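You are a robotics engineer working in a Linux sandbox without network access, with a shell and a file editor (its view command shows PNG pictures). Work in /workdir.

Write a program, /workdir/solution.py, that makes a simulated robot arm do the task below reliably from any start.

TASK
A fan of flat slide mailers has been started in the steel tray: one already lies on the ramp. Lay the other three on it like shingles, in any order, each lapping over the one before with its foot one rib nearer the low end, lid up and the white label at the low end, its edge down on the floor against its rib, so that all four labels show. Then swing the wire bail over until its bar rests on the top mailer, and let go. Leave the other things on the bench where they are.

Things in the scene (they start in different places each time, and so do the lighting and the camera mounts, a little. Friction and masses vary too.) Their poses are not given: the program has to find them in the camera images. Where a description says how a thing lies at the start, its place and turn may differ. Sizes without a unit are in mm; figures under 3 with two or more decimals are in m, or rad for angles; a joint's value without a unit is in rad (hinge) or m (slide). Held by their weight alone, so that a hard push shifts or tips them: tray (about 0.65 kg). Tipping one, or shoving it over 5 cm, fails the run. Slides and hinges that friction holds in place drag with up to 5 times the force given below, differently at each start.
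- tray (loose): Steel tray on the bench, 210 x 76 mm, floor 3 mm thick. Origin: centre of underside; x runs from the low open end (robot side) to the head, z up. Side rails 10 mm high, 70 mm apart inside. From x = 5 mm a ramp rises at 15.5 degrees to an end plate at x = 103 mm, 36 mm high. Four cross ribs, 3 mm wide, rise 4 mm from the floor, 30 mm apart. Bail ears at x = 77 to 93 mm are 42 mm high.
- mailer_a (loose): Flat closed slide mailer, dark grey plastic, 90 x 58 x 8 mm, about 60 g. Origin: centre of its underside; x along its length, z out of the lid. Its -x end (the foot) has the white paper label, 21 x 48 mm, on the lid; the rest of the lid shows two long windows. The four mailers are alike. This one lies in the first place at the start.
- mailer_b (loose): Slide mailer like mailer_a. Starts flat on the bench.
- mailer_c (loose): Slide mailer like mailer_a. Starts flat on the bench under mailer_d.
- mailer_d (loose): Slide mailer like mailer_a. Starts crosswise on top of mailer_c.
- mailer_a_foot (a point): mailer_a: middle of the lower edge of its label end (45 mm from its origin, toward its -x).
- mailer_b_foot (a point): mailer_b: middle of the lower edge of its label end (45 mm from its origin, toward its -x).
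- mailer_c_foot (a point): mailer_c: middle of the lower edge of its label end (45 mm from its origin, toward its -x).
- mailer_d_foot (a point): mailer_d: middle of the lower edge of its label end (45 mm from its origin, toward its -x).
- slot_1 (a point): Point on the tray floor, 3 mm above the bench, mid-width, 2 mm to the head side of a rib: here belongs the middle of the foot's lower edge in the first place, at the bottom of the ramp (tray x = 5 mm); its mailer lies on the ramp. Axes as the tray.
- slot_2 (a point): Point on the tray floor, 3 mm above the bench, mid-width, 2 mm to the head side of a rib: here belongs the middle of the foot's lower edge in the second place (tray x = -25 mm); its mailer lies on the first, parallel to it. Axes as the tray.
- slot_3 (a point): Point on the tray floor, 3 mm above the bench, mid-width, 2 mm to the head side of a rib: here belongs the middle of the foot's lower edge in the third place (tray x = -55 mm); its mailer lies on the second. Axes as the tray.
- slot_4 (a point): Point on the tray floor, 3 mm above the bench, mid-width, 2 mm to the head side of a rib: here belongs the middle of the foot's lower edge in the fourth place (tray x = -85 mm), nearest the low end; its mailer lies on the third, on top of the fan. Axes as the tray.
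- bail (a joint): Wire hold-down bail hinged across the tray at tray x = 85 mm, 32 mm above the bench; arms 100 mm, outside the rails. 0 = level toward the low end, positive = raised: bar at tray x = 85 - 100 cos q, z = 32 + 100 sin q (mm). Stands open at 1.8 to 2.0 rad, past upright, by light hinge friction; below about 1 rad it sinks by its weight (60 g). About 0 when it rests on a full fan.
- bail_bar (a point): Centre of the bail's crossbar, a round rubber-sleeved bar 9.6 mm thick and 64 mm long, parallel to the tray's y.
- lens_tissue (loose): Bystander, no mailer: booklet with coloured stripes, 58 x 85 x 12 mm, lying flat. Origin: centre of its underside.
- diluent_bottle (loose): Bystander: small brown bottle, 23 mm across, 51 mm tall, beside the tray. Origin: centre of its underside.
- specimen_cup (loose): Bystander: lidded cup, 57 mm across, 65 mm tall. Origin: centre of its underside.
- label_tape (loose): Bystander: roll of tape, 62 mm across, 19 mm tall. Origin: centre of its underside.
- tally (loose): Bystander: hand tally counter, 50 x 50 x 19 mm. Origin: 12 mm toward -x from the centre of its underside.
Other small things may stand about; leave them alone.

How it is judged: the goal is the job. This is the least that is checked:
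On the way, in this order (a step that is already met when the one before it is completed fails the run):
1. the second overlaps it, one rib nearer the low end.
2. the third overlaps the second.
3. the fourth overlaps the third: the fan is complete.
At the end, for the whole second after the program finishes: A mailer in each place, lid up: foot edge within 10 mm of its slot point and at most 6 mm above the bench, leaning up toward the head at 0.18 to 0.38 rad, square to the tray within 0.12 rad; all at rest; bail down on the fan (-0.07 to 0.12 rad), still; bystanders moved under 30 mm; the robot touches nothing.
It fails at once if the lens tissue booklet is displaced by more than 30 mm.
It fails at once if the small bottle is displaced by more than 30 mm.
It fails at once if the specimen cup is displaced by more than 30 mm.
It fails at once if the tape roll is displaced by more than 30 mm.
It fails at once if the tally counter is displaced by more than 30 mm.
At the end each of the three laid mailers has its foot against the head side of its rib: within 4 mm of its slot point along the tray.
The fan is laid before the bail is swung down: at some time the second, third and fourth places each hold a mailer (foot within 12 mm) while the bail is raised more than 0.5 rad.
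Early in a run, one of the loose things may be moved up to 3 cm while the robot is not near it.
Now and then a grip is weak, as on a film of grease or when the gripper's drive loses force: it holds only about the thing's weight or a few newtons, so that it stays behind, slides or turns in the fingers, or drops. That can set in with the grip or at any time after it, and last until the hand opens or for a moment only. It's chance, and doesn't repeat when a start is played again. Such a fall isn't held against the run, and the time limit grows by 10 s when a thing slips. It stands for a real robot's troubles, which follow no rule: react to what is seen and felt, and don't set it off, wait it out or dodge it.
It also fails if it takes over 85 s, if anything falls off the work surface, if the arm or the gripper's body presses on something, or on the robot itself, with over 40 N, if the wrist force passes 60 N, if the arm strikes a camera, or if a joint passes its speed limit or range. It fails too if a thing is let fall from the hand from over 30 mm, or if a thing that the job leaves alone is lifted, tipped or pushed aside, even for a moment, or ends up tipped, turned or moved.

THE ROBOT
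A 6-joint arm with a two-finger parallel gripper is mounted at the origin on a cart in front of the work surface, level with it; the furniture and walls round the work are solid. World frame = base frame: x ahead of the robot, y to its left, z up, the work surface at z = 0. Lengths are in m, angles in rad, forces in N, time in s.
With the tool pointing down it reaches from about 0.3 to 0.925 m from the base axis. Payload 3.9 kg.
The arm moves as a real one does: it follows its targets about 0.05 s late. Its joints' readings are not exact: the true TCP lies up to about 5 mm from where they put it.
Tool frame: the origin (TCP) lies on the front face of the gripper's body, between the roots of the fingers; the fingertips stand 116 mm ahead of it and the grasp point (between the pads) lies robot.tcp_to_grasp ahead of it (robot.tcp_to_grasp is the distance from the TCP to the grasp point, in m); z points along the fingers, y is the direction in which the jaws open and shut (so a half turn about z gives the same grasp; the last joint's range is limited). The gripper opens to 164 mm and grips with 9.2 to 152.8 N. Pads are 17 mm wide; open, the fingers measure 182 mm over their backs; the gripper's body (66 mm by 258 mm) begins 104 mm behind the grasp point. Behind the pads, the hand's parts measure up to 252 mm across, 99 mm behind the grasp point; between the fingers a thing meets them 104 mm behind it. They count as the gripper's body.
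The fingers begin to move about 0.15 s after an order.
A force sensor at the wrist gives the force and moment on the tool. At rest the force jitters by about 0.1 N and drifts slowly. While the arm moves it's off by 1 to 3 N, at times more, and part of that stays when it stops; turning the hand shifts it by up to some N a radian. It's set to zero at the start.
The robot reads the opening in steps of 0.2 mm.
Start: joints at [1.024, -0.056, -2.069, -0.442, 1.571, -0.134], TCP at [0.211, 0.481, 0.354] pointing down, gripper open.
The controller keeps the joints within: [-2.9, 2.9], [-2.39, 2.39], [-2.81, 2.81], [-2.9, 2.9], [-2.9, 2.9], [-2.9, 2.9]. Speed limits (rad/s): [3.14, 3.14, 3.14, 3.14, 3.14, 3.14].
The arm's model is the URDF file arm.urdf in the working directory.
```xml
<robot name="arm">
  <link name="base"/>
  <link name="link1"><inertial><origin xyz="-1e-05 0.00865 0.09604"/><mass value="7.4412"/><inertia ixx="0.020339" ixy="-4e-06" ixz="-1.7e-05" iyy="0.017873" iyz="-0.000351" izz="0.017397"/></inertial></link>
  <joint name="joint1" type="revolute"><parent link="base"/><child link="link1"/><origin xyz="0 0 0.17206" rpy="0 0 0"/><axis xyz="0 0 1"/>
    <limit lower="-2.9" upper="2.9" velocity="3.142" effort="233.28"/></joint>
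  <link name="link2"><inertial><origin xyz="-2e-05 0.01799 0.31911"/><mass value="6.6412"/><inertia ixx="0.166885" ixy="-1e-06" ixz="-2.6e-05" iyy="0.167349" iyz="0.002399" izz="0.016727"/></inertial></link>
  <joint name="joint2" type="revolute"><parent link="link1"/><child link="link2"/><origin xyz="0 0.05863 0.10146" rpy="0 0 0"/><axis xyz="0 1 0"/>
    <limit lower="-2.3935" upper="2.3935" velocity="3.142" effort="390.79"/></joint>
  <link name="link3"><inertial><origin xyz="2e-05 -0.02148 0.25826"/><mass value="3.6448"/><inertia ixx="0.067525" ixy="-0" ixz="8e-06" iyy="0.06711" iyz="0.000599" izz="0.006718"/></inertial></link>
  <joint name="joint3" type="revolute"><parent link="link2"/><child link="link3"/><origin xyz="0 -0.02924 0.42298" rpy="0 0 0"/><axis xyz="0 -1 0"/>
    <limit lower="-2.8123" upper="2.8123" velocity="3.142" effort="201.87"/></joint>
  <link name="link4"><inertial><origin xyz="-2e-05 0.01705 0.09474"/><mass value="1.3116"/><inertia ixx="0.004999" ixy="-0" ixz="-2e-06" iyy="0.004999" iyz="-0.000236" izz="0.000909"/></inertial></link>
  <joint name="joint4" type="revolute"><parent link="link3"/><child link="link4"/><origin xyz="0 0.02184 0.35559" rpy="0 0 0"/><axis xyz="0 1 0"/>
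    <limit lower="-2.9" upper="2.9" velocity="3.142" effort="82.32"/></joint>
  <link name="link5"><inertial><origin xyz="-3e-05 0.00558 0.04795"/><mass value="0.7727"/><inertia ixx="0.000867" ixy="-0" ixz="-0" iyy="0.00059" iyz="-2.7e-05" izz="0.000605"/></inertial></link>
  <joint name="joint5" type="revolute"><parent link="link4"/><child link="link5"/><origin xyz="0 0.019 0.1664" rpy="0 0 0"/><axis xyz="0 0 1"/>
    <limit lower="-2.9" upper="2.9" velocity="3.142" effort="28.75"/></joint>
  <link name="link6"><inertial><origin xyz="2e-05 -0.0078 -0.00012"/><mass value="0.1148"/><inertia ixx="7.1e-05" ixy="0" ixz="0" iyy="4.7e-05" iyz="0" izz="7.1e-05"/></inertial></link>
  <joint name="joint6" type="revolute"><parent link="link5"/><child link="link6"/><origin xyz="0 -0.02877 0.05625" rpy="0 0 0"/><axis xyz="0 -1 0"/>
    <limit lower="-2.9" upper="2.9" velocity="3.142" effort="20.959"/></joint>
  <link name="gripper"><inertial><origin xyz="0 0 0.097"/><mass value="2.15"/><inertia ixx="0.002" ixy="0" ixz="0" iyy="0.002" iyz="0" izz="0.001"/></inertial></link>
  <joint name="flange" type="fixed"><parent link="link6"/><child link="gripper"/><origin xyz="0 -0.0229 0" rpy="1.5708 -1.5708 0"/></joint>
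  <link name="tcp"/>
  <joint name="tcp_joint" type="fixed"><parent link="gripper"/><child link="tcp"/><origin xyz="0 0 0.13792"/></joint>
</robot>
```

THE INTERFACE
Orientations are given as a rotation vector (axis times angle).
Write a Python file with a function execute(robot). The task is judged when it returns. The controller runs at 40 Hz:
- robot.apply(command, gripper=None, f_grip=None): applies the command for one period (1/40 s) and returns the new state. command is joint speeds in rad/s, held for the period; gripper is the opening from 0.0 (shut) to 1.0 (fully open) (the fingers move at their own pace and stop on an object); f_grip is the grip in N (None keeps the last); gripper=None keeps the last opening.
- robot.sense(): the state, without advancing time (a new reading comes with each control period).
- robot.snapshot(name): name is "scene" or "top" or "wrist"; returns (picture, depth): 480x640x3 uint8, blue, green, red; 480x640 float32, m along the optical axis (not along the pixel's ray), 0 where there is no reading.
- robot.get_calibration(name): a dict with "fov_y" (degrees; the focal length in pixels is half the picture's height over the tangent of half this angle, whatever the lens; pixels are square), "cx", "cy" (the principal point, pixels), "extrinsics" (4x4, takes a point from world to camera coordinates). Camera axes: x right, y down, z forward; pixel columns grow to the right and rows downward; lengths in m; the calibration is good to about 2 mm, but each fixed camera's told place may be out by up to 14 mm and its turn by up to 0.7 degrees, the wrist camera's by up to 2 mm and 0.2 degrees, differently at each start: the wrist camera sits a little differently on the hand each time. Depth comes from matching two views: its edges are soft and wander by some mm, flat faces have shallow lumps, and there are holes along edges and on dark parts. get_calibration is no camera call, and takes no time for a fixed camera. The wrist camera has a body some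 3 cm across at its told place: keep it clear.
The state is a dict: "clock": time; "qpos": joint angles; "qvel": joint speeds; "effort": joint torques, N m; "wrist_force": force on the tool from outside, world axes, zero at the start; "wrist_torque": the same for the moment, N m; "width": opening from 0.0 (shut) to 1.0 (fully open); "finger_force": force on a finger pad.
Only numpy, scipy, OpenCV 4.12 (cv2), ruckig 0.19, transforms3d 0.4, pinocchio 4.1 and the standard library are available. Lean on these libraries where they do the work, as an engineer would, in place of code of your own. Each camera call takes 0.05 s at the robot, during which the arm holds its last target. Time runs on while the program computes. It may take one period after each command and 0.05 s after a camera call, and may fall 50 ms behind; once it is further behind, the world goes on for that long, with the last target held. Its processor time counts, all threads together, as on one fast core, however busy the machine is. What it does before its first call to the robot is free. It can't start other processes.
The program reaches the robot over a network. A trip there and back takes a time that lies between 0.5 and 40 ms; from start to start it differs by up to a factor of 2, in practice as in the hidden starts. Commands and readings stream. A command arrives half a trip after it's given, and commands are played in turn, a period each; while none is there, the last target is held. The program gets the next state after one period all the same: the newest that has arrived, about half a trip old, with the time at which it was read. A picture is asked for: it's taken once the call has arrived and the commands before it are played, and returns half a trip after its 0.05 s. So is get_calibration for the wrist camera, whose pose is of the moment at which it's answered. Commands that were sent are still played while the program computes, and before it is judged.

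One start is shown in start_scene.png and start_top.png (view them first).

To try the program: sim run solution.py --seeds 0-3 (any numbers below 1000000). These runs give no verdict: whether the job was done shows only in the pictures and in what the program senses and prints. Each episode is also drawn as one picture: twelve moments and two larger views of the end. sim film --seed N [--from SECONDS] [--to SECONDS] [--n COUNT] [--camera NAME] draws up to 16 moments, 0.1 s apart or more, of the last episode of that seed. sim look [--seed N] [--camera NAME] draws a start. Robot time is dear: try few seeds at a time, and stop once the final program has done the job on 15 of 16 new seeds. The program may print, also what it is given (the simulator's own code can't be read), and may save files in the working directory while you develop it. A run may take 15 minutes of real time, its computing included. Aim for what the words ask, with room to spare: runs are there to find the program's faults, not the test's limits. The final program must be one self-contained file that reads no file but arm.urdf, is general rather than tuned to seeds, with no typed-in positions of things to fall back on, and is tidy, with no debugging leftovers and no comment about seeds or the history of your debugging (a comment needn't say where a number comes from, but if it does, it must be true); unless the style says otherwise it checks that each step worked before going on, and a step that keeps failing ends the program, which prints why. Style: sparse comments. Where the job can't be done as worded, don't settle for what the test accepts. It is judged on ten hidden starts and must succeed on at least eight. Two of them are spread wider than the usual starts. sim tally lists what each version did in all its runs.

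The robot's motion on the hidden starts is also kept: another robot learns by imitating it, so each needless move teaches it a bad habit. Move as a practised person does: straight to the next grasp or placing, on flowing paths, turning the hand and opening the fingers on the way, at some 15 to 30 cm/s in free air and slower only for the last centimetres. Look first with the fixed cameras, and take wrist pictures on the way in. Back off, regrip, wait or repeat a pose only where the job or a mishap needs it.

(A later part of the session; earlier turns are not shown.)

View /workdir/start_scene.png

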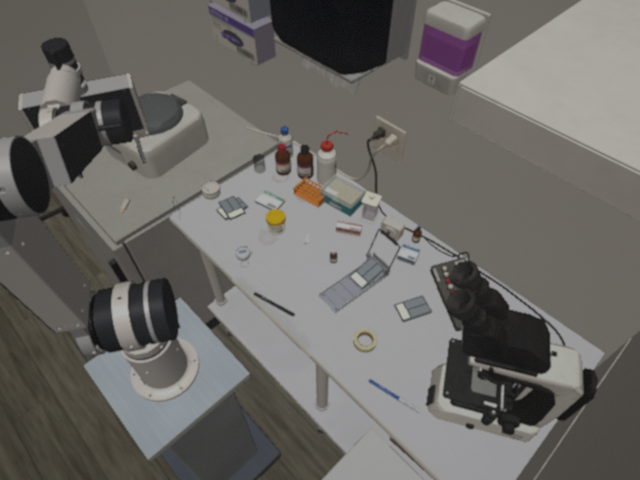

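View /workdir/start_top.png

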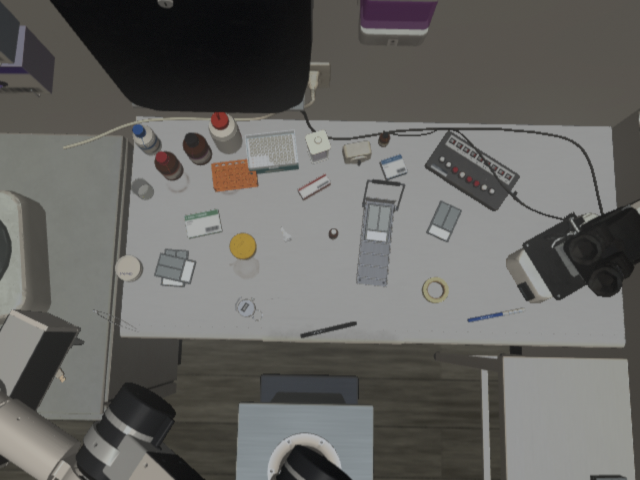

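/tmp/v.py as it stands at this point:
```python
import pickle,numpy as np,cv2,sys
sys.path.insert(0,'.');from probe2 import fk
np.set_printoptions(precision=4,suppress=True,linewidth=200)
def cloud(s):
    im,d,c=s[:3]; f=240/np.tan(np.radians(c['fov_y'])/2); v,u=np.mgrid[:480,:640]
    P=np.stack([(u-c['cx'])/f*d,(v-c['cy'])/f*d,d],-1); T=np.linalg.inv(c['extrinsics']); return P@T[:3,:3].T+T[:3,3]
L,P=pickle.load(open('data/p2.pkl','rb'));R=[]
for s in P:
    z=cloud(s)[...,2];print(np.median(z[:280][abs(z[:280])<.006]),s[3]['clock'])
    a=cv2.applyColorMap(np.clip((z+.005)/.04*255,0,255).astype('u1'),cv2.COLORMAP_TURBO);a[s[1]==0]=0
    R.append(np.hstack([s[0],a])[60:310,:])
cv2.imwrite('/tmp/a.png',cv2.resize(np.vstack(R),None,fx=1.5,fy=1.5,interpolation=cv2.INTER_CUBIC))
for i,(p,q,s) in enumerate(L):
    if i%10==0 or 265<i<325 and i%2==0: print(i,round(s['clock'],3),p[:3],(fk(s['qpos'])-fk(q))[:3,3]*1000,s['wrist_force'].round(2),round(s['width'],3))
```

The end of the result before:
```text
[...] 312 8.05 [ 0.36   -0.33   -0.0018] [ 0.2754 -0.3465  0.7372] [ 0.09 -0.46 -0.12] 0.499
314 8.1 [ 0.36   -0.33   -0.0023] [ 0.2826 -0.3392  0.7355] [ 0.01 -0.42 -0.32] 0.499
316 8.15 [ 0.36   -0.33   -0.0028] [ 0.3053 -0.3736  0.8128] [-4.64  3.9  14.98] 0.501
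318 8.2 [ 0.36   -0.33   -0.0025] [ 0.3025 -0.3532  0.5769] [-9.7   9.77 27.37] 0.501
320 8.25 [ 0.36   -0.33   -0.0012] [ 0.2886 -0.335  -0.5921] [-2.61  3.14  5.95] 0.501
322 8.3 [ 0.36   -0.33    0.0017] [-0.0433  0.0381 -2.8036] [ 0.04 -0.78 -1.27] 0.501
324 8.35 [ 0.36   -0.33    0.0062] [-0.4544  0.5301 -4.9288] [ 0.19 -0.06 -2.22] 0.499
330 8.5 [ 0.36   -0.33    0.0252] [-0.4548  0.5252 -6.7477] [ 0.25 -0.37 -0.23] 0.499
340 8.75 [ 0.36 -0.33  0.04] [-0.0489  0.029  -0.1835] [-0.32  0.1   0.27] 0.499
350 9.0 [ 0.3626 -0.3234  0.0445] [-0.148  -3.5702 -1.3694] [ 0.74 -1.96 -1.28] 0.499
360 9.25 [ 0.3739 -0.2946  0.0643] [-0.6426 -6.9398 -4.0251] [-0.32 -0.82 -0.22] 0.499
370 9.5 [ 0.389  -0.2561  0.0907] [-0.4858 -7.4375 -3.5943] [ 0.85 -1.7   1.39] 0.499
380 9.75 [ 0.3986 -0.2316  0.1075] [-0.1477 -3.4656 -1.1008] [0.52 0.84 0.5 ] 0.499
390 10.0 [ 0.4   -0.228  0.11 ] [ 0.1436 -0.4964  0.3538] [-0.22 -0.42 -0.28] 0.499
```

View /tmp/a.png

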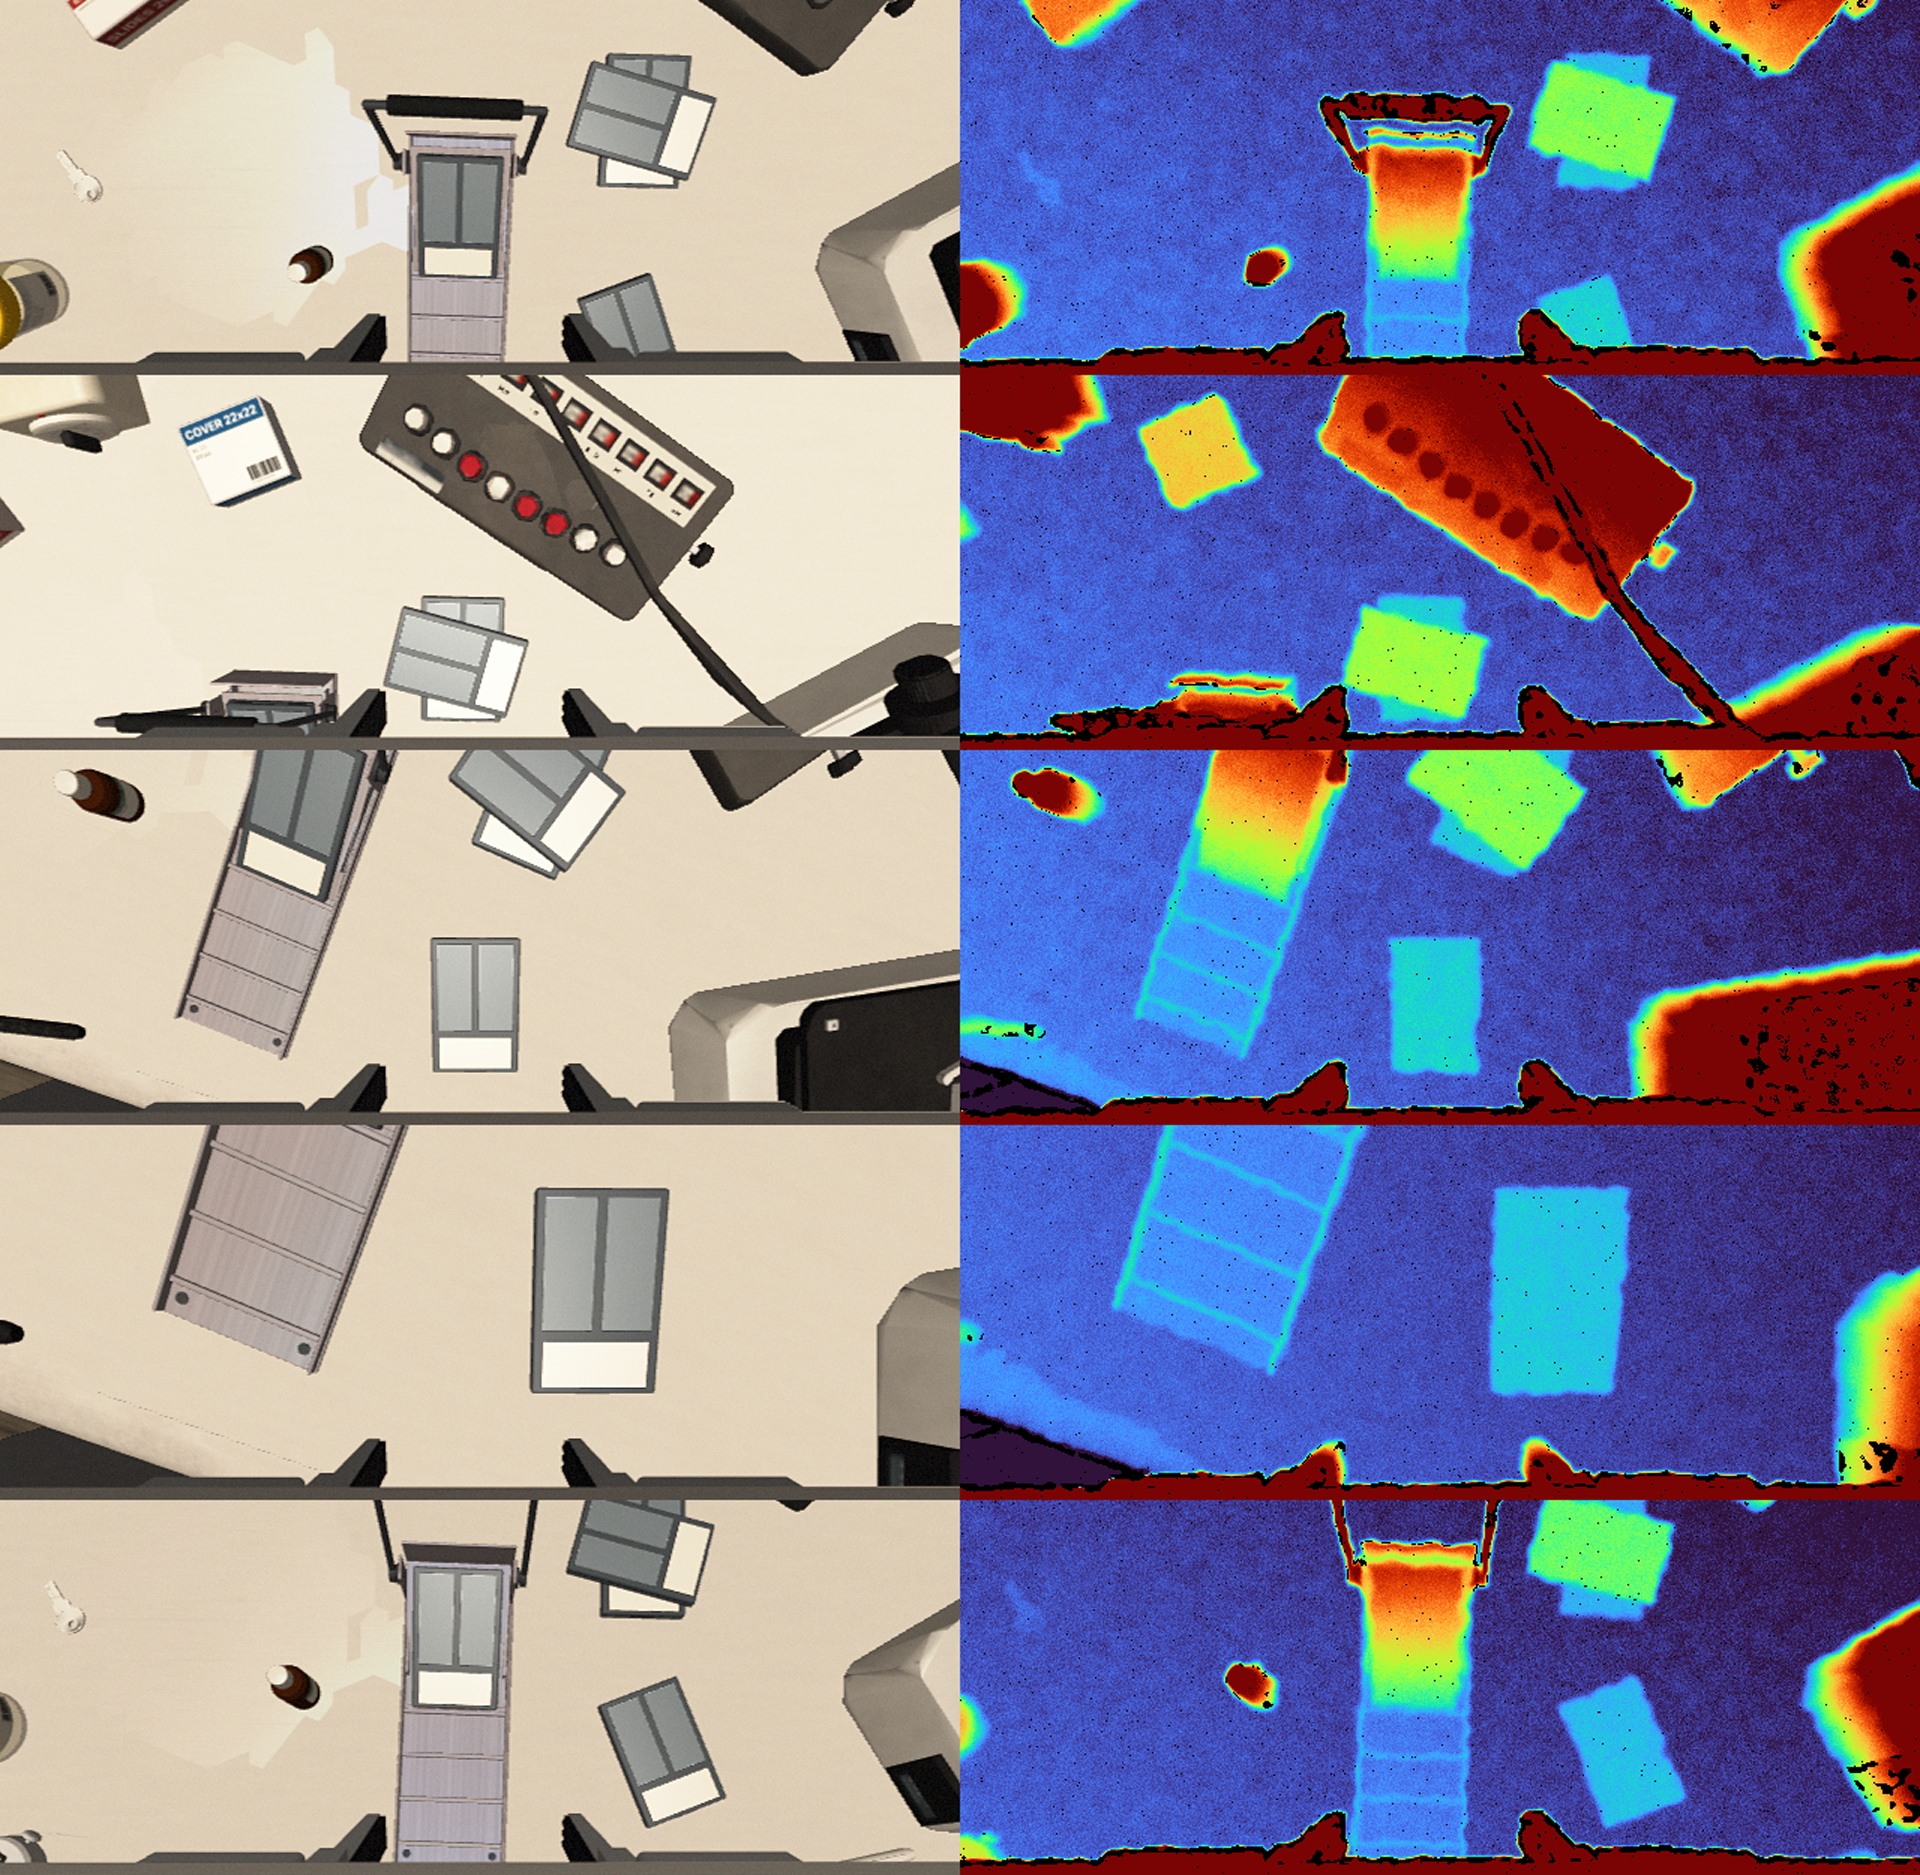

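```bash
cd /workdir; cat > /tmp/u.py <<'E'
import pickle,numpy as np,cv2,sys
np.set_printoptions(precision=4,suppress=True,linewidth=200)
def cloud(s):
    im,d,c=s[:3]; f=240/np.tan(np.radians(c['fov_y'])/2); v,u=np.mgrid[:480,:640]
    P=np.stack([(u-c['cx'])/f*d,(v-c['cy'])/f*d,d],-1); T=np.linalg.inv(c['extrinsics']); return P@T[:3,:3].T+T[:3,3]
def plane(P):
    P=P.reshape(-1,3);A=np.c_[P[:,:2],np.ones(len(P))];c=np.array([0,0,-.002])
    for t in (.006,.004,.002,.0015,.0015):
        k=abs(P[:,2]-A@c)<t;c=np.linalg.lstsq(A[k],P[k,2],rcond=None)[0]
    return c
def ortho(s,pl,z,x,y,yaw,L,W,res):
    im,d,c=s[:3]; f=240/np.tan(np.radians(c['fov_y'])/2); E=c['extrinsics']
    V,U=np.meshgrid(np.arange(-W,W+1e-9,res),np.arange(-L,L+1e-9,res),indexing='ij');V=-V
    X=x+U*np.cos(yaw)-V*np.sin(yaw);Y=y+U*np.sin(yaw)+V*np.cos(yaw)
    P=np.stack([X,Y,pl[0]*X+pl[1]*Y+pl[2]+z],-1)@E[:3,:3].T+E[:3,3]
    return cv2.remap(im,(P[...,0]/P[...,2]*f+c['cx']).astype('f4'),(P[...,1]/P[...,2]*f+c['cy']).astype('f4'),cv2.INTER_LINEAR)
E
cat > /tmp/v.py <<'E'
from u import *
L,P=pickle.load(open('data/p2.pkl','rb'))
out=[]
for k,s in enumerate(P):
    C=cloud(s);pl=plane(C[:270]);print(k,pl,pl@[.36,-.33,1],pl@[.432,-.36,1])
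    h=C[...,2]-C[...,:2]@pl[:2]-pl[2]
    m=(np.hypot(C[...,0]-.432,C[...,1]+.36)<.07)&(h>.004)&(h<.012)
    if k in(2,3,4):
        r=cv2.minAreaRect((C[m][:,:2]*1000).astype('f4'));print(r,np.median(h[m]))
        if k==2: r0=r
        o=ortho(s,pl,.008,r0[0][0]/1e3,r0[0][1]/1e3,.37,.06,.04,.0002);out.append(o)
        if k==3:
            g=o.mean(2);print('along',np.c_[np.arange(-60,60.1,.2),g[130:150].mean(0)][::5].round(0).astype(int).tolist());print('across',np.c_[np.arange(-40,40.1,.2),g[:,340:360].mean(1),g[:,120:140].mean(1)][::5].round(0).astype(int).tolist())
    if k in (0,2,3,4):
        m=(abs(C[...,0]-.482)<.12)&(abs(C[...,1]+.228)<.07)&(h<.05)&(s[1]>0)
        Q=np.c_[C[m][:,:2]-[.482,-.228],h[m]]*1000
        im=np.zeros((400,1803,3),'u1')
        for x,y,z in Q:
            if abs(y)<22: im[int(360-z*7)%400,int(x*5+620)]=255
            if -90<x<-10: im[int(360-z*7)%400,int(y*4+1520)]=(0,255,255)
        for z in range(0,50,10): im[360-z*7,::6]=(0,0,255)
        for x in range(-120,121,10): im[::6,x*5+620]=(0,0,255)
        for y in range(-60,61,10): im[::6,y*4+1520]=(0,0,255)
        P[k]=im
cv2.imwrite('/tmp/a.png',np.vstack([np.hstack(out),P[0],P[3][200:],P[4]]))
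E
PYTHONPATH=/tmp python3 /tmp/v.py
```

View /tmp/a.png

```text
Traceback (most recent call last):
  File "/tmp/v.py", line 1, in <module>
    from u import *
  File "/tmp/u.py", line 1, in <module>
    import pickle,numpy as np,cv2,sys
ModuleNotFoundError: No module named 'cv2'
```

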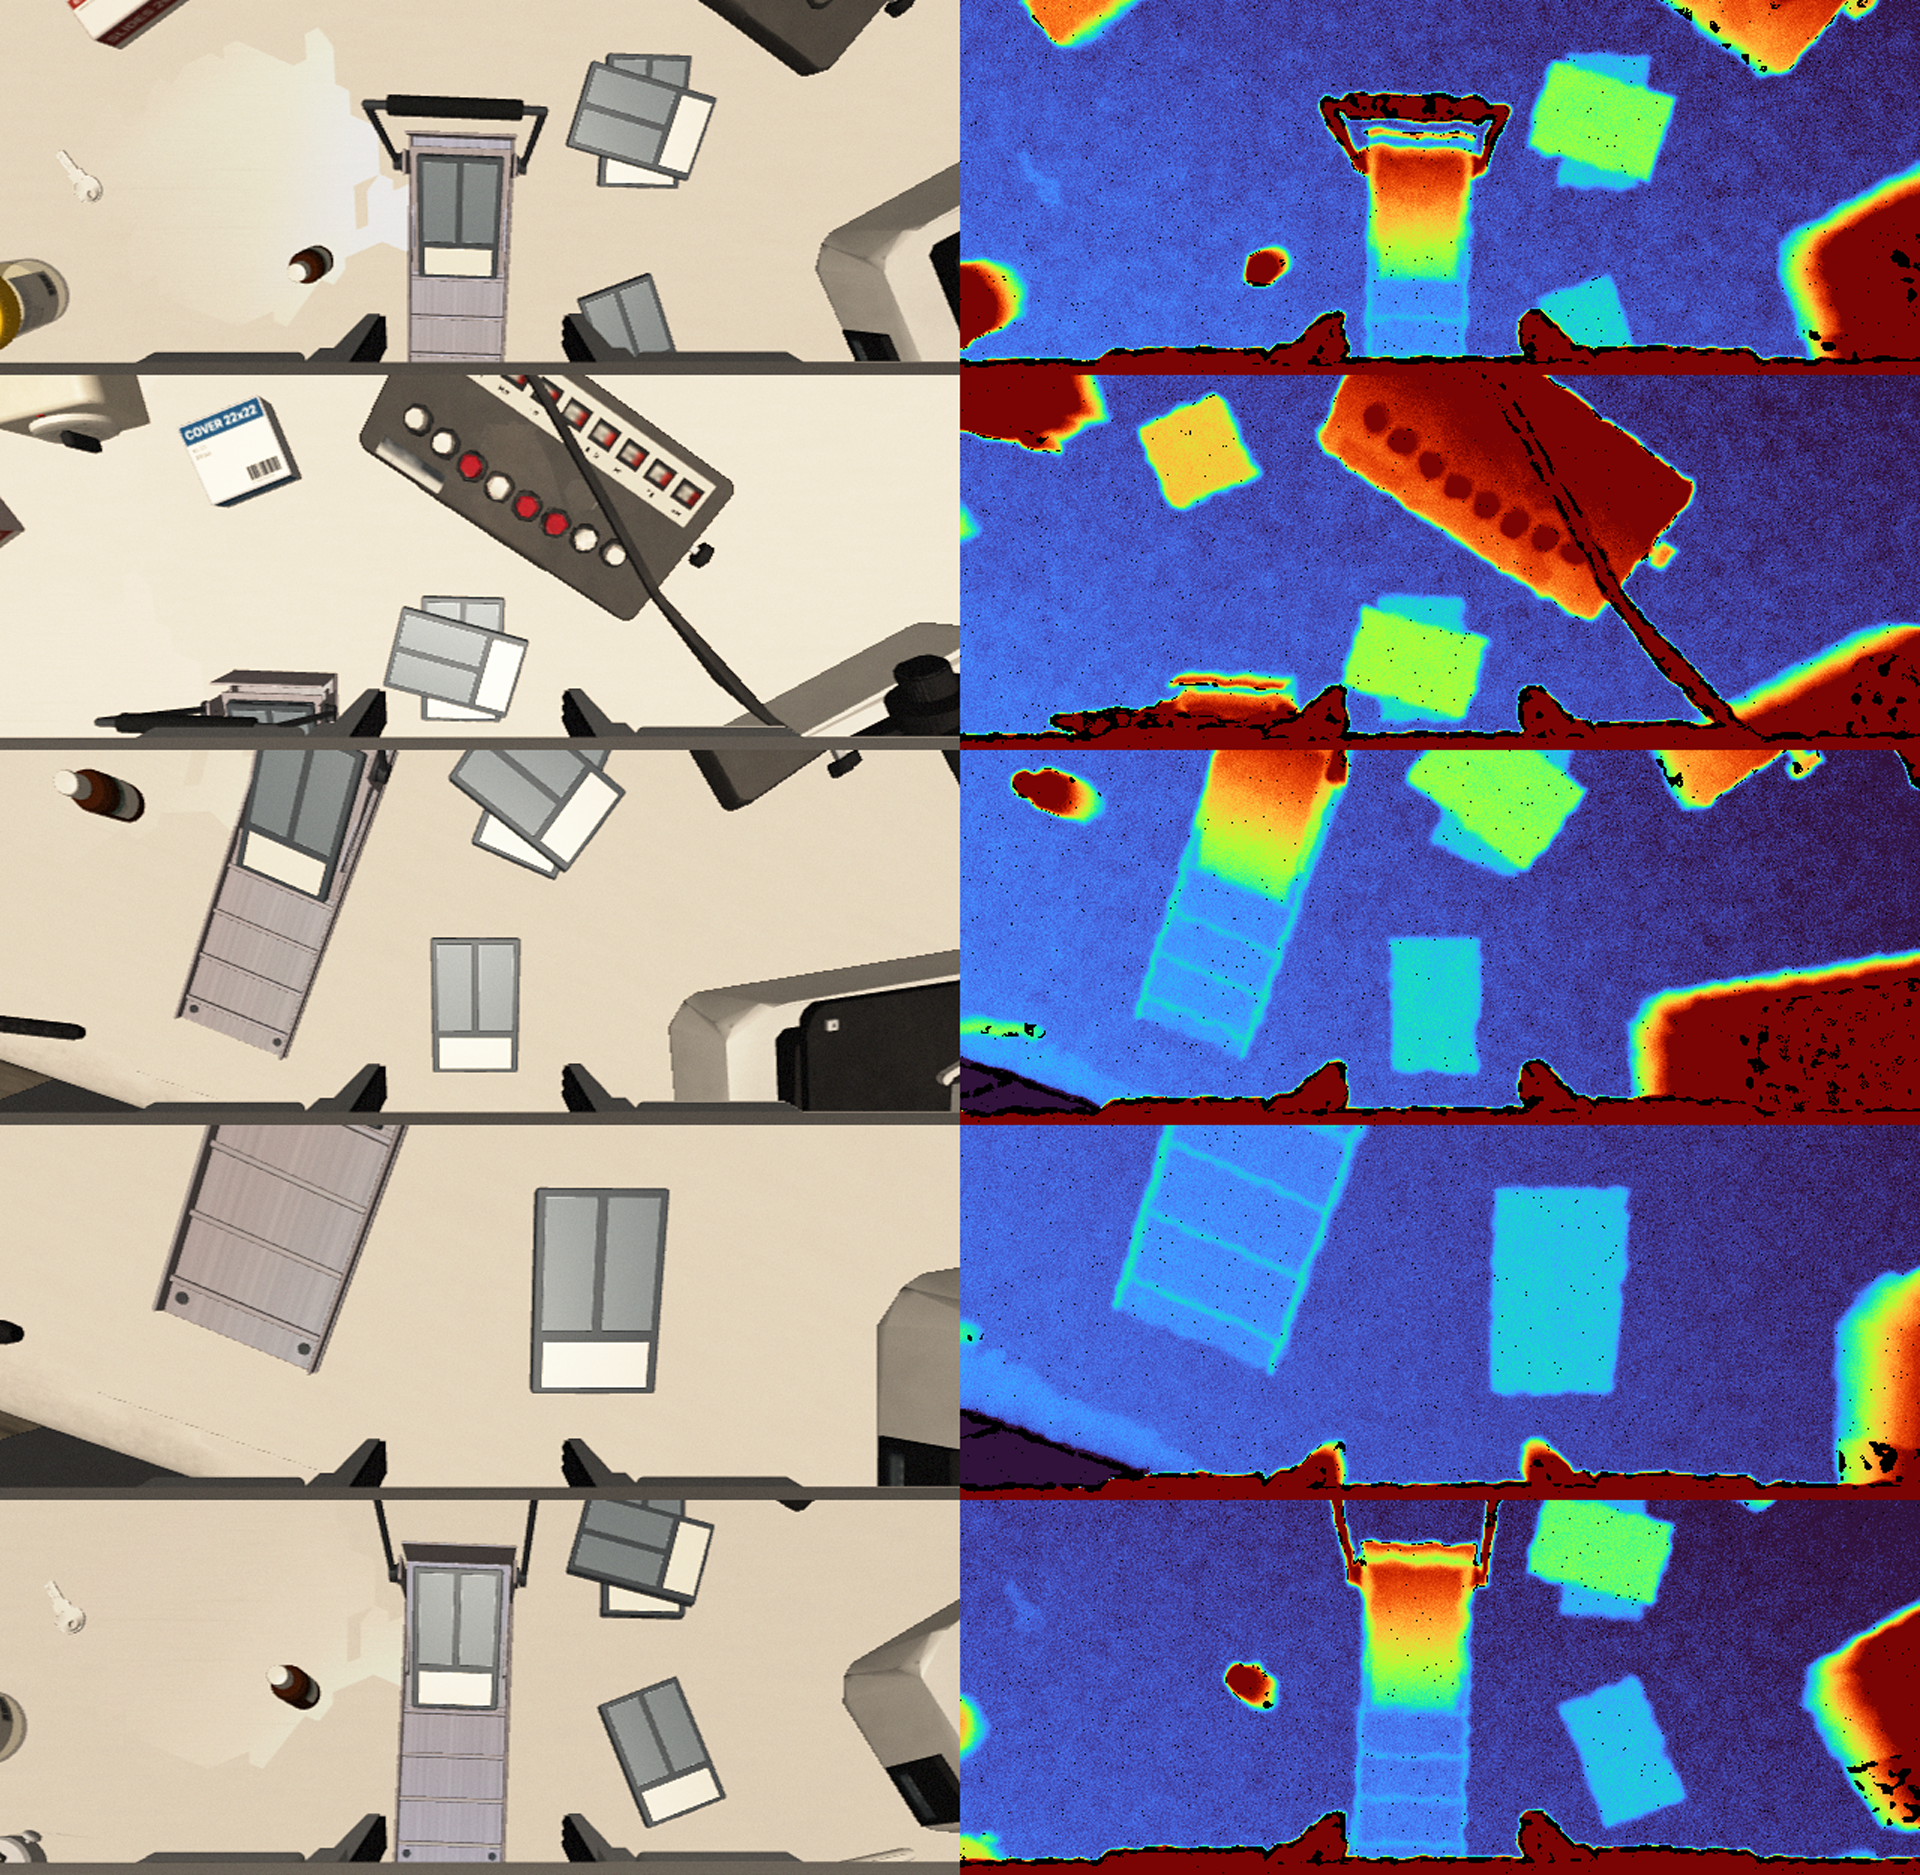

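```bash
cd /workdir; python3 /tmp/v.py
```

View /tmp/a.png

```text
0 [-0.009   0.0043  0.0042] -0.0004903982991386084 -0.0012663580500902232
1 [-0.0084  0.0049  0.0054] 0.0007409998875839213 -1.4831039152832758e-05
2 [-0.0085  0.0065  0.0047] -0.00045342103986771836 -0.0012575406996540514
((435.863037109375, -359.2572021484375), (117.08567810058594, 132.85025024414062), 21.1109619140625) 0.007922944964332023
3 [-0.0088  0.0068  0.0041] -0.0013445661048961857 -0.00218524913210405
((430.9302062988281, -362.5206298828125), (132.5199432373047, 60.77790069580078), 20.72219467163086) 0.008053837646000015
along [[-60, 116], [-59, 103], [-58, 86], [-57, 74], [-56, 84], [-55, 114], [-54, 136], [-53, 195], [-52, 210], [-51, 209], [-50, 210], [-49, 209], [-48, 209], [-47, 210], [-46, 210], [-45, 210], [-44, 210], [-43, 209], [-42, 210], [-41, 209], [-40, 210], [-39, 209], [-38, 209], [-37, 209], [-36, 209], [-35, 208], [-34, 210], [-33, 208], [-32, 210], [-31, 179], [-30, 100], [-29, 110], [-28, 186], [-27, 246], [-26, 243], [-25, 243], [-24, 244], [-23, 244], [-22, 244], [-21, 244], [-20, 244], [-19, 245], [-18, 244], [-17, 245], [-16, 244], [-15, 244], [-14, 245], [-13, 245], [-12, 245], [-11, 245], [-10, 245], [-9, 245], [-8, 250], [-7, 129], [-6, 109], [-5, 115], [-4, 113], [-3, 114], [-2, 116], [-1, 174], [0, 173], [1, 174], [2, 172], [3, 174], [4, 174], [5, 173], [6, 172], [7, 174], [8, 172], [9, 174], [10, 173], [11, 172], [12, 174], [13, 174], [14, 172], [15, 171], [16, 172], [17, 172], [18, 173], [19, 171], [20, 173], [21, 173], [22, 172], [23, 172], [24, 172], [25, 172], [26, 171], [27, 172], [28, 170], [29, 171], [30, 170], [31, 172], [32, 171], [33, 171], [34, 170], [35, 170], [36, 170], [37, 170], [38, 171], [39, 170], [40, 169], [41, 170], [42, 169], [43, 168], [44, 169], [45, 168], [46, 168], [47, 168], [48, 168], [49, 168], [50, 167], [51, 168], [52, 167], [53, 168], [54, 168], [55, 152], [56, 110], [57, 112], [58, 82], [59, 210], [60, 211]]
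across [[-40, 209, 208], [-39, 210, 209], [-38, 209, 209], [-37, 210, 209], [-36, 209, 209], [-35, 210, 209], [-34, 210, 209], [-33, 210, 209], [-32, 210, 210], [-31, 209, 210], [-30, 212, 209], [-29, 183, 209], [-28, 45, 209], [-27, 96, 208], [-26, 120, 209], [-25, 119, 209], [-24, 124, 209], [-23, 172, 209], [-22, 181, 210], [-21, 179, 209], [-20, 178, 210], [-19, 178, 209], [-18, 177, 209], [-17, 177, 209], [-16, 176, 210], [-15, 175, 209], [-14, 174, 209], [-13, 174, 209], [-12, 172, 208], [-11, 173, 208], [-10, 172, 209], [-9, 170, 210], [-8, 170, 209], [-7, 169, 210], [-6, 168, 211], [-5, 168, 209], [-4, 166, 209], [-3, 167, 209], [-2, 165, 210], [-1, 127, 209], [0, 105, 209], [1, 108, 208], [2, 106, 210], [3, 105, 209], [4, 157, 210], [5, 164, 209], [6, 164, 209], [7, 163, 210], [8, 162, 210], [9, 162, 209], [10, 161, 209], [11, 160, 209], [12, 159, 209], [13, 159, 209], [14, 158, 208], [15, 157, 209], [16, 156, 209], [17, 155, 208], [18, 155, 209], [19, 156, 209], [20, 154, 209], [21, 152, 210], [22, 153, 209], [23, 152, 209], [24, 151, 210], [25, 153, 210], [26, 113, 211], [27, 92, 210], [28, 90, 210], [29, 103, 210], [30, 194, 209], [31, 210, 210], [32, 209, 210], [33, 209, 209], [34, 208, 210], [35, 209, 210], [36, 209, 210], [37, 209, 209], [38, 209, 208], [39, 209, 209], [40, 208, 209]]
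4 [-0.0078  0.0046  0.0022] -0.002091665206259593 -0.0027881745300633535
((427.41448974609375, -342.2413024902344), (127.58590698242188, 102.53842163085938), 18.920351028442383) 0.00802905476123226
```

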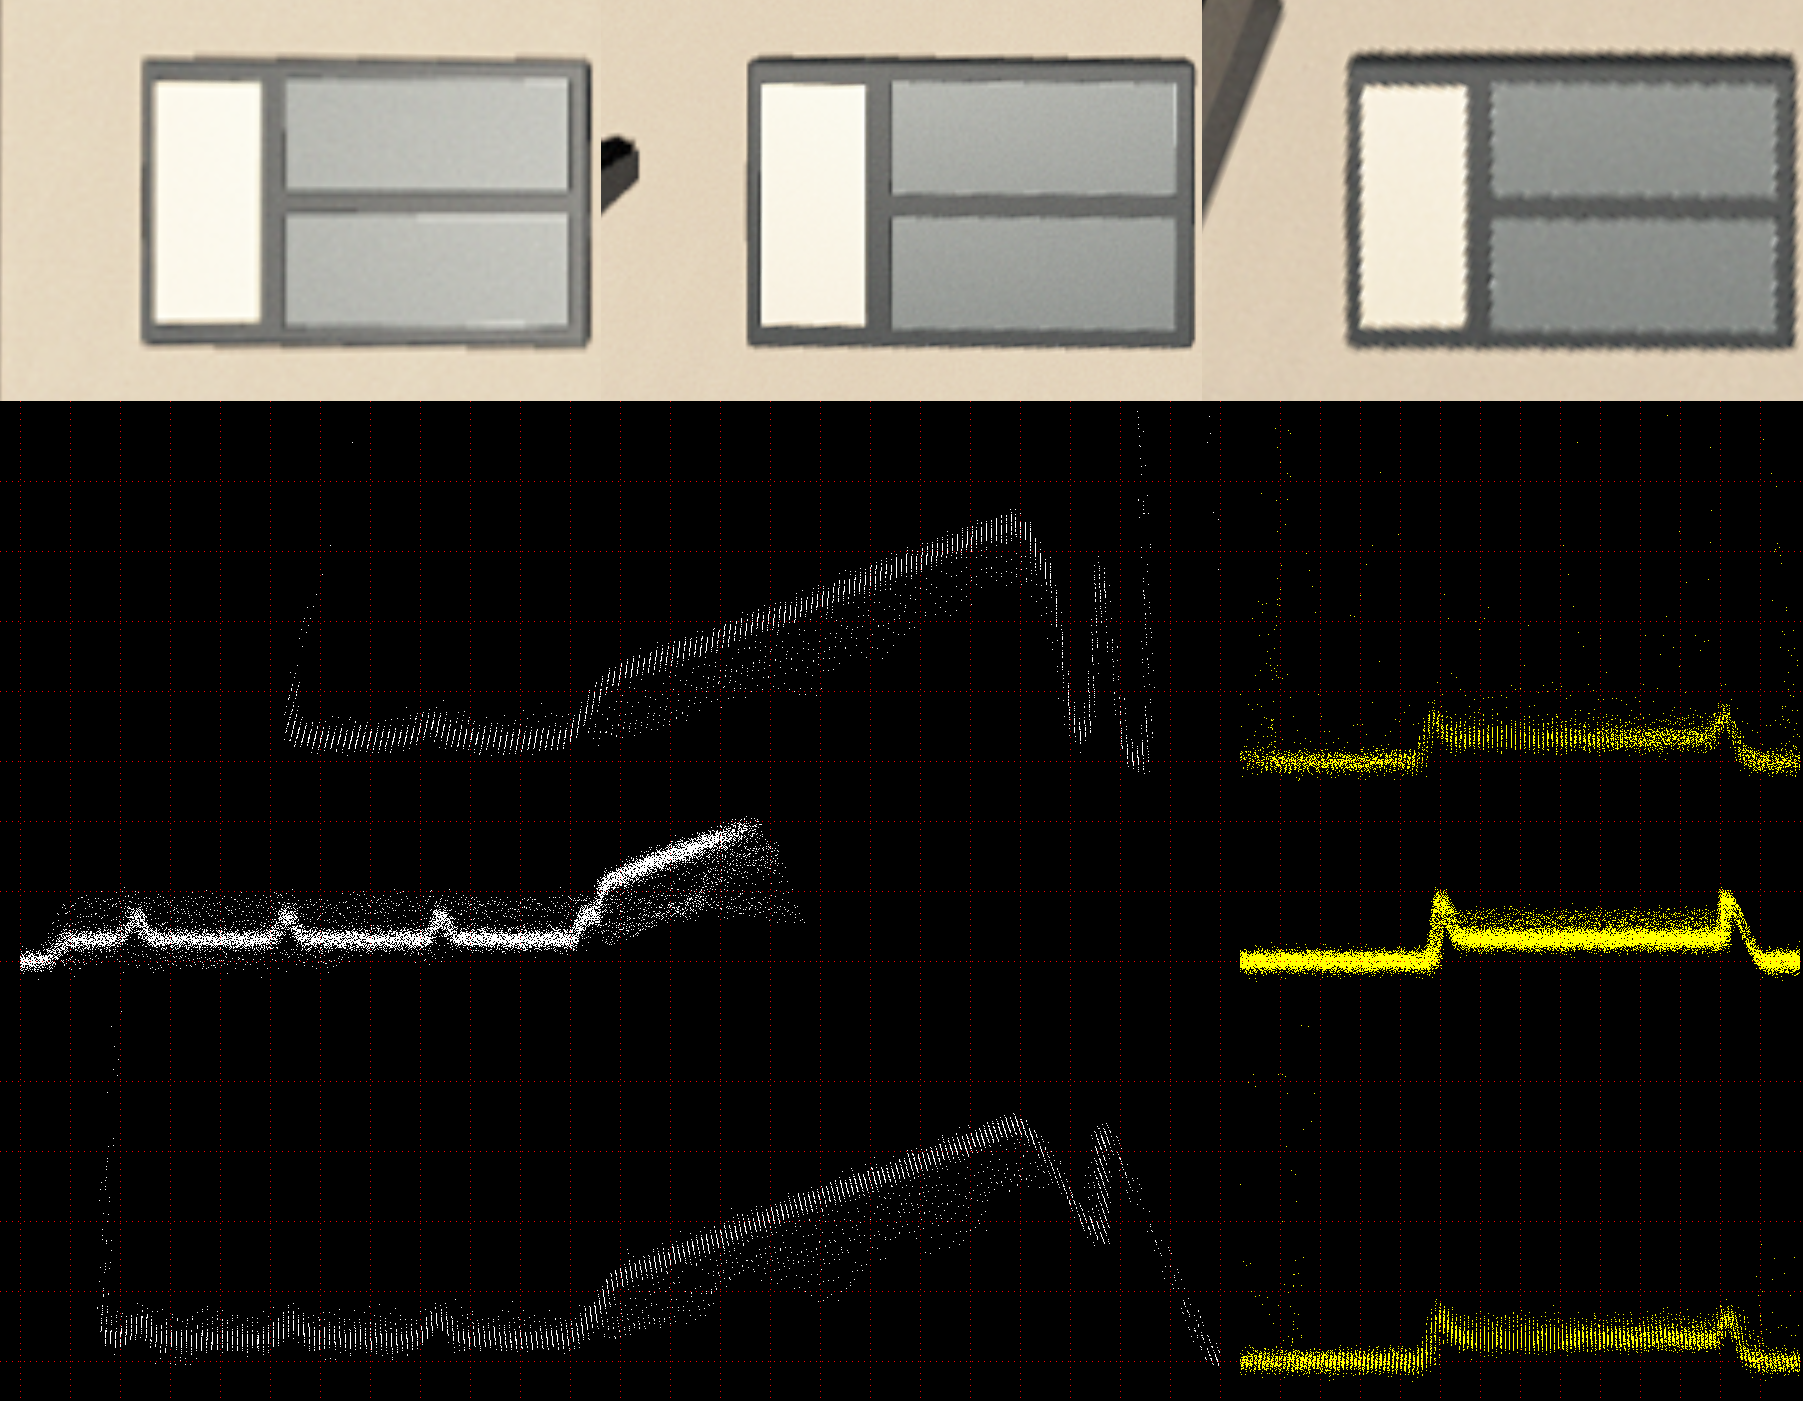

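```bash
cd /workdir; cat > /tmp/v.py <<'E'
from u import *
out=[]
for k in (3,12):
  D=pickle.load(open(f'data/s{k}.pkl','rb'));row=[]
  for n in('top','scene'):
    C=cloud(D[n]);ok=D[n][1]>0;Q=C[ok]
    B=Q[(abs(Q[:,0]-.53)<.2)&(abs(Q[:,1])<.4)];A=np.c_[B[:,:2],np.ones(len(B))];c=np.array([0,0,np.median(B[:,2])])
    for t in(.02,.01,.007,.007):
        m=abs(B[:,2]-A@c)<t;c=np.linalg.lstsq(A[m],B[m,2],rcond=None)[0]
    print(k,n,c);Q[:,2]-=Q[:,:2]@c[:2]+c[2]
    Q=Q[np.argsort(Q[:,2])];im=np.zeros((560,940),'u1');i=((.95-Q[:,0])/.0015).astype(int);j=((.65-Q[:,1])/.0015).astype(int);m=(i>=0)&(i<558)&(j>=0)&(j<938)
    for a in(0,1):
      for b in(0,1): im[i[m]+a,j[m]+b]=np.clip(Q[m,2]/.5*255+3,1,255)
    o=cv2.applyColorMap(im,cv2.COLORMAP_TURBO);o[im==0]=0
    for x in np.arange(.2,.9,.1):o[int((.95-x)/.0015),::4]=255
    for y in np.arange(-.7,.65,.1):o[::4,int((.65-y)/.0015)]=255
    row.append(o)
  out.append(np.hstack(row))
cv2.imwrite('/tmp/a.png',np.vstack(out))
E
python3 /tmp/v.py
```

View /tmp/a.png

View /workdir/pics/film_15_3.png

```text
3 top [-0.0026 -0.0096  0.0074]
3 scene [ 0.0004 -0.0092 -0.0112]
12 top [ 0.0051  0.0083 -0.0016]
12 scene [ 0.0075 -0.0062 -0.0095]
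```

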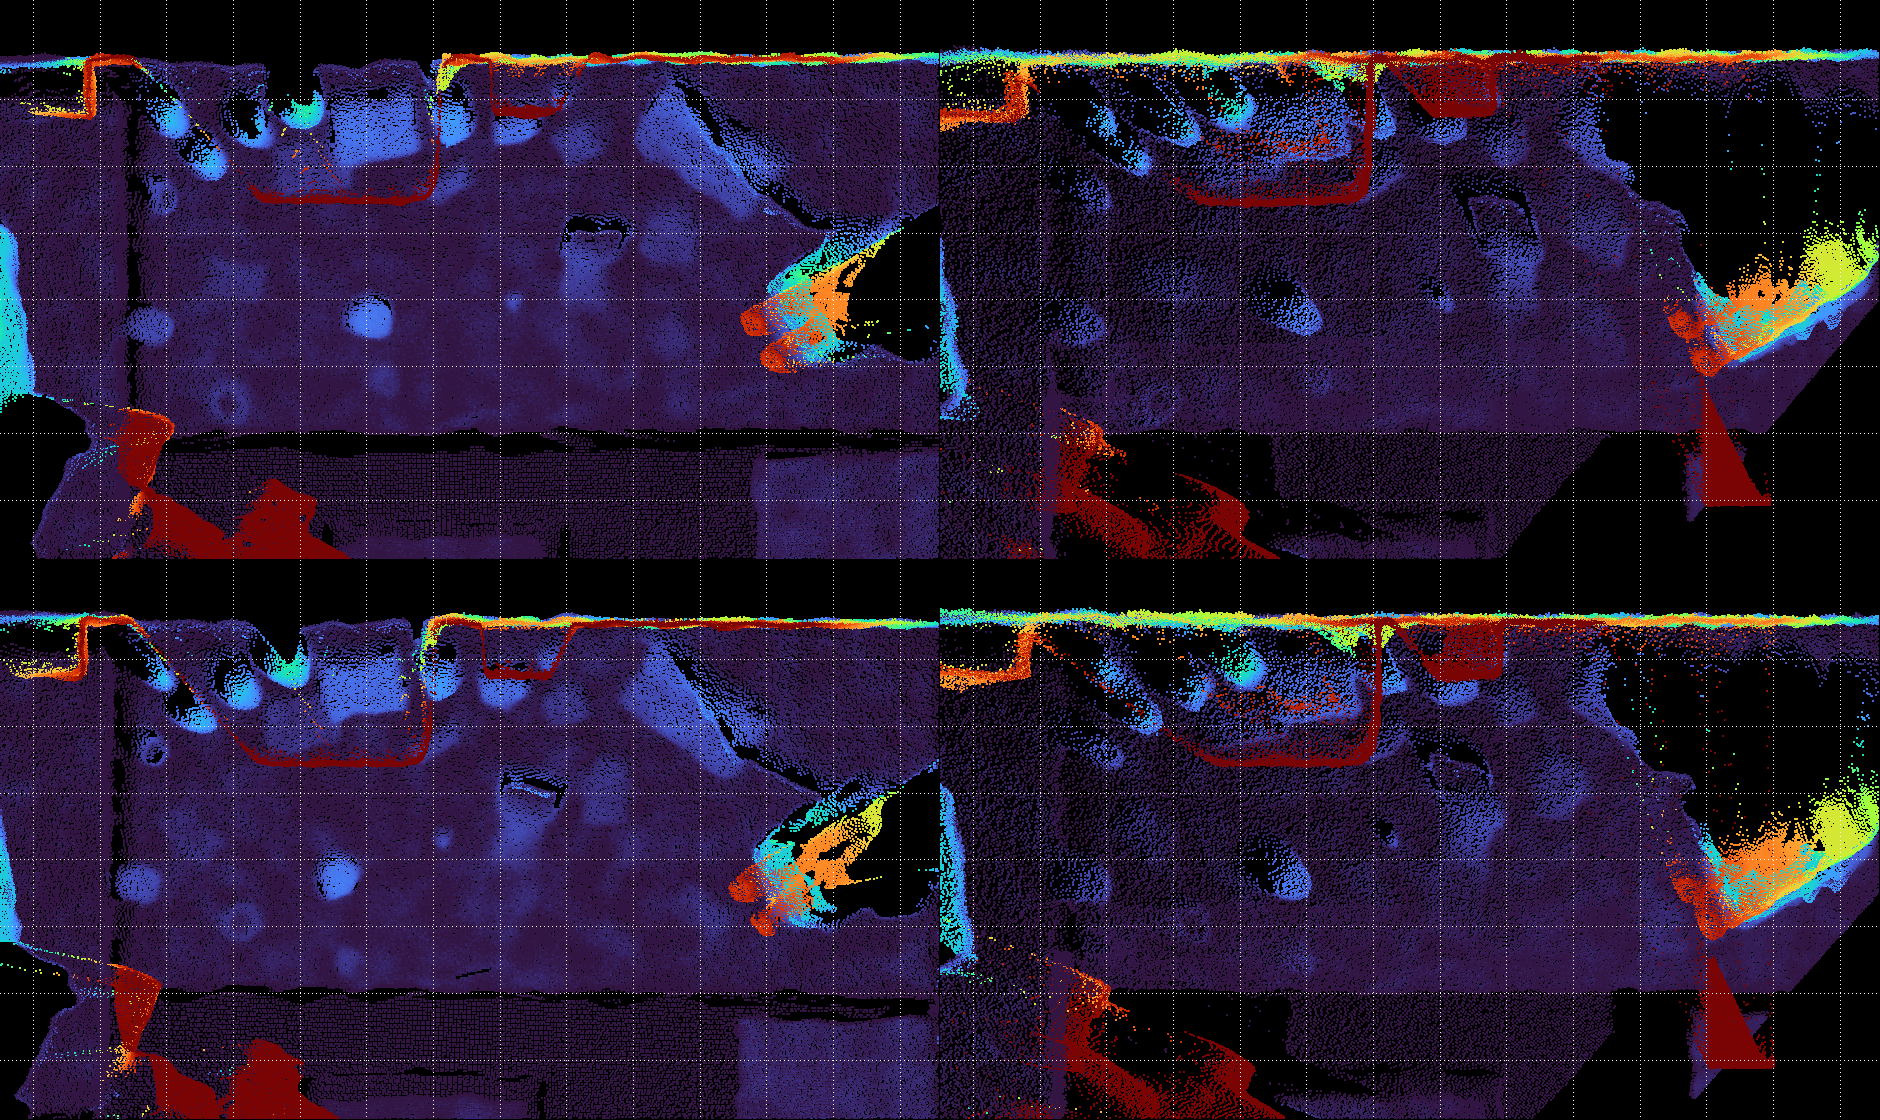

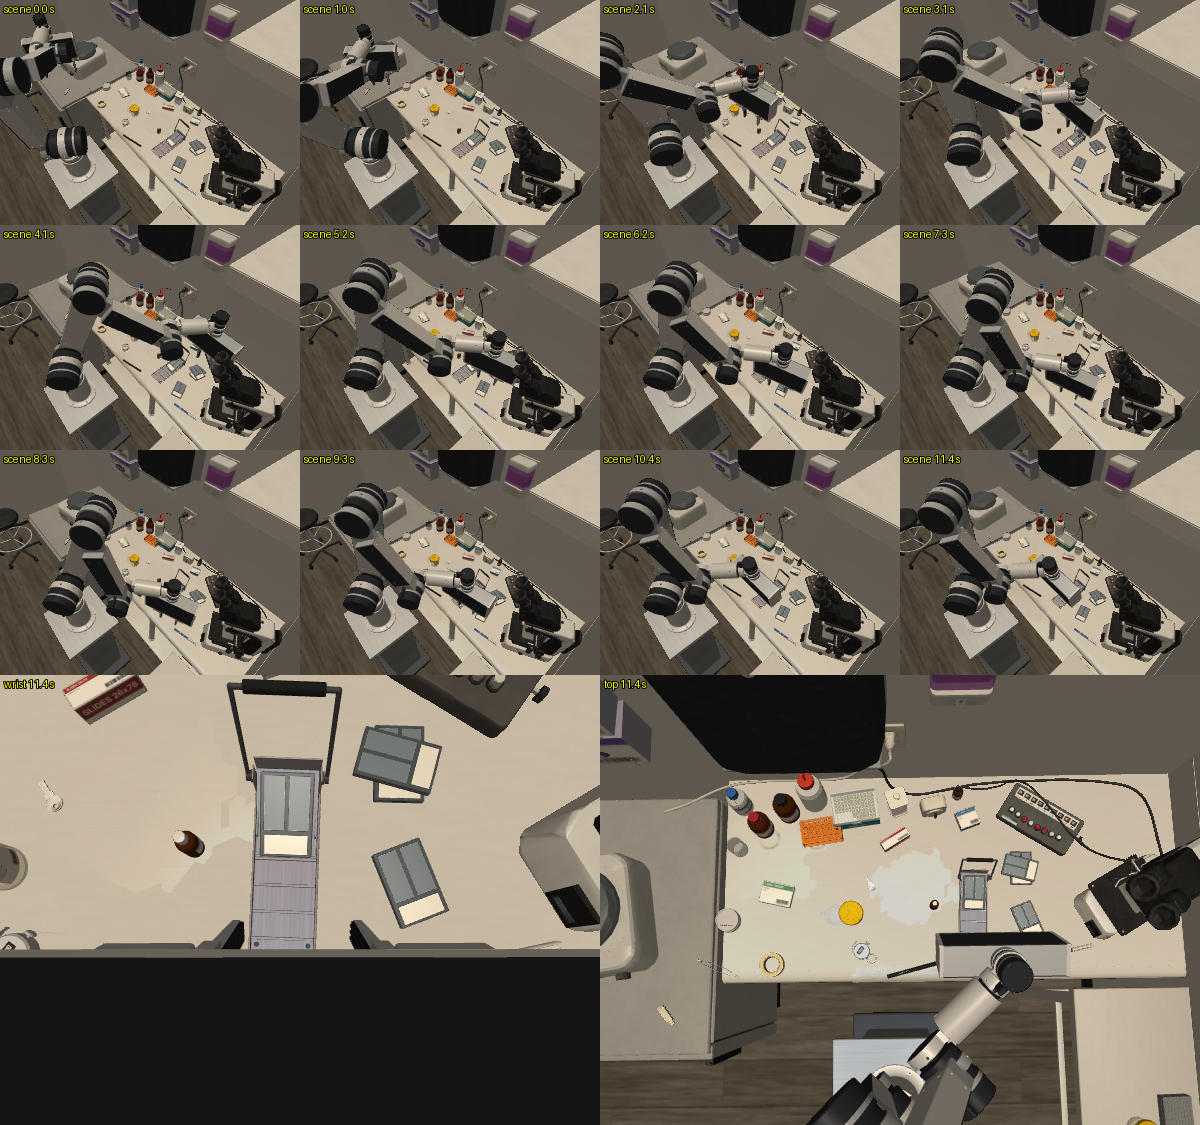

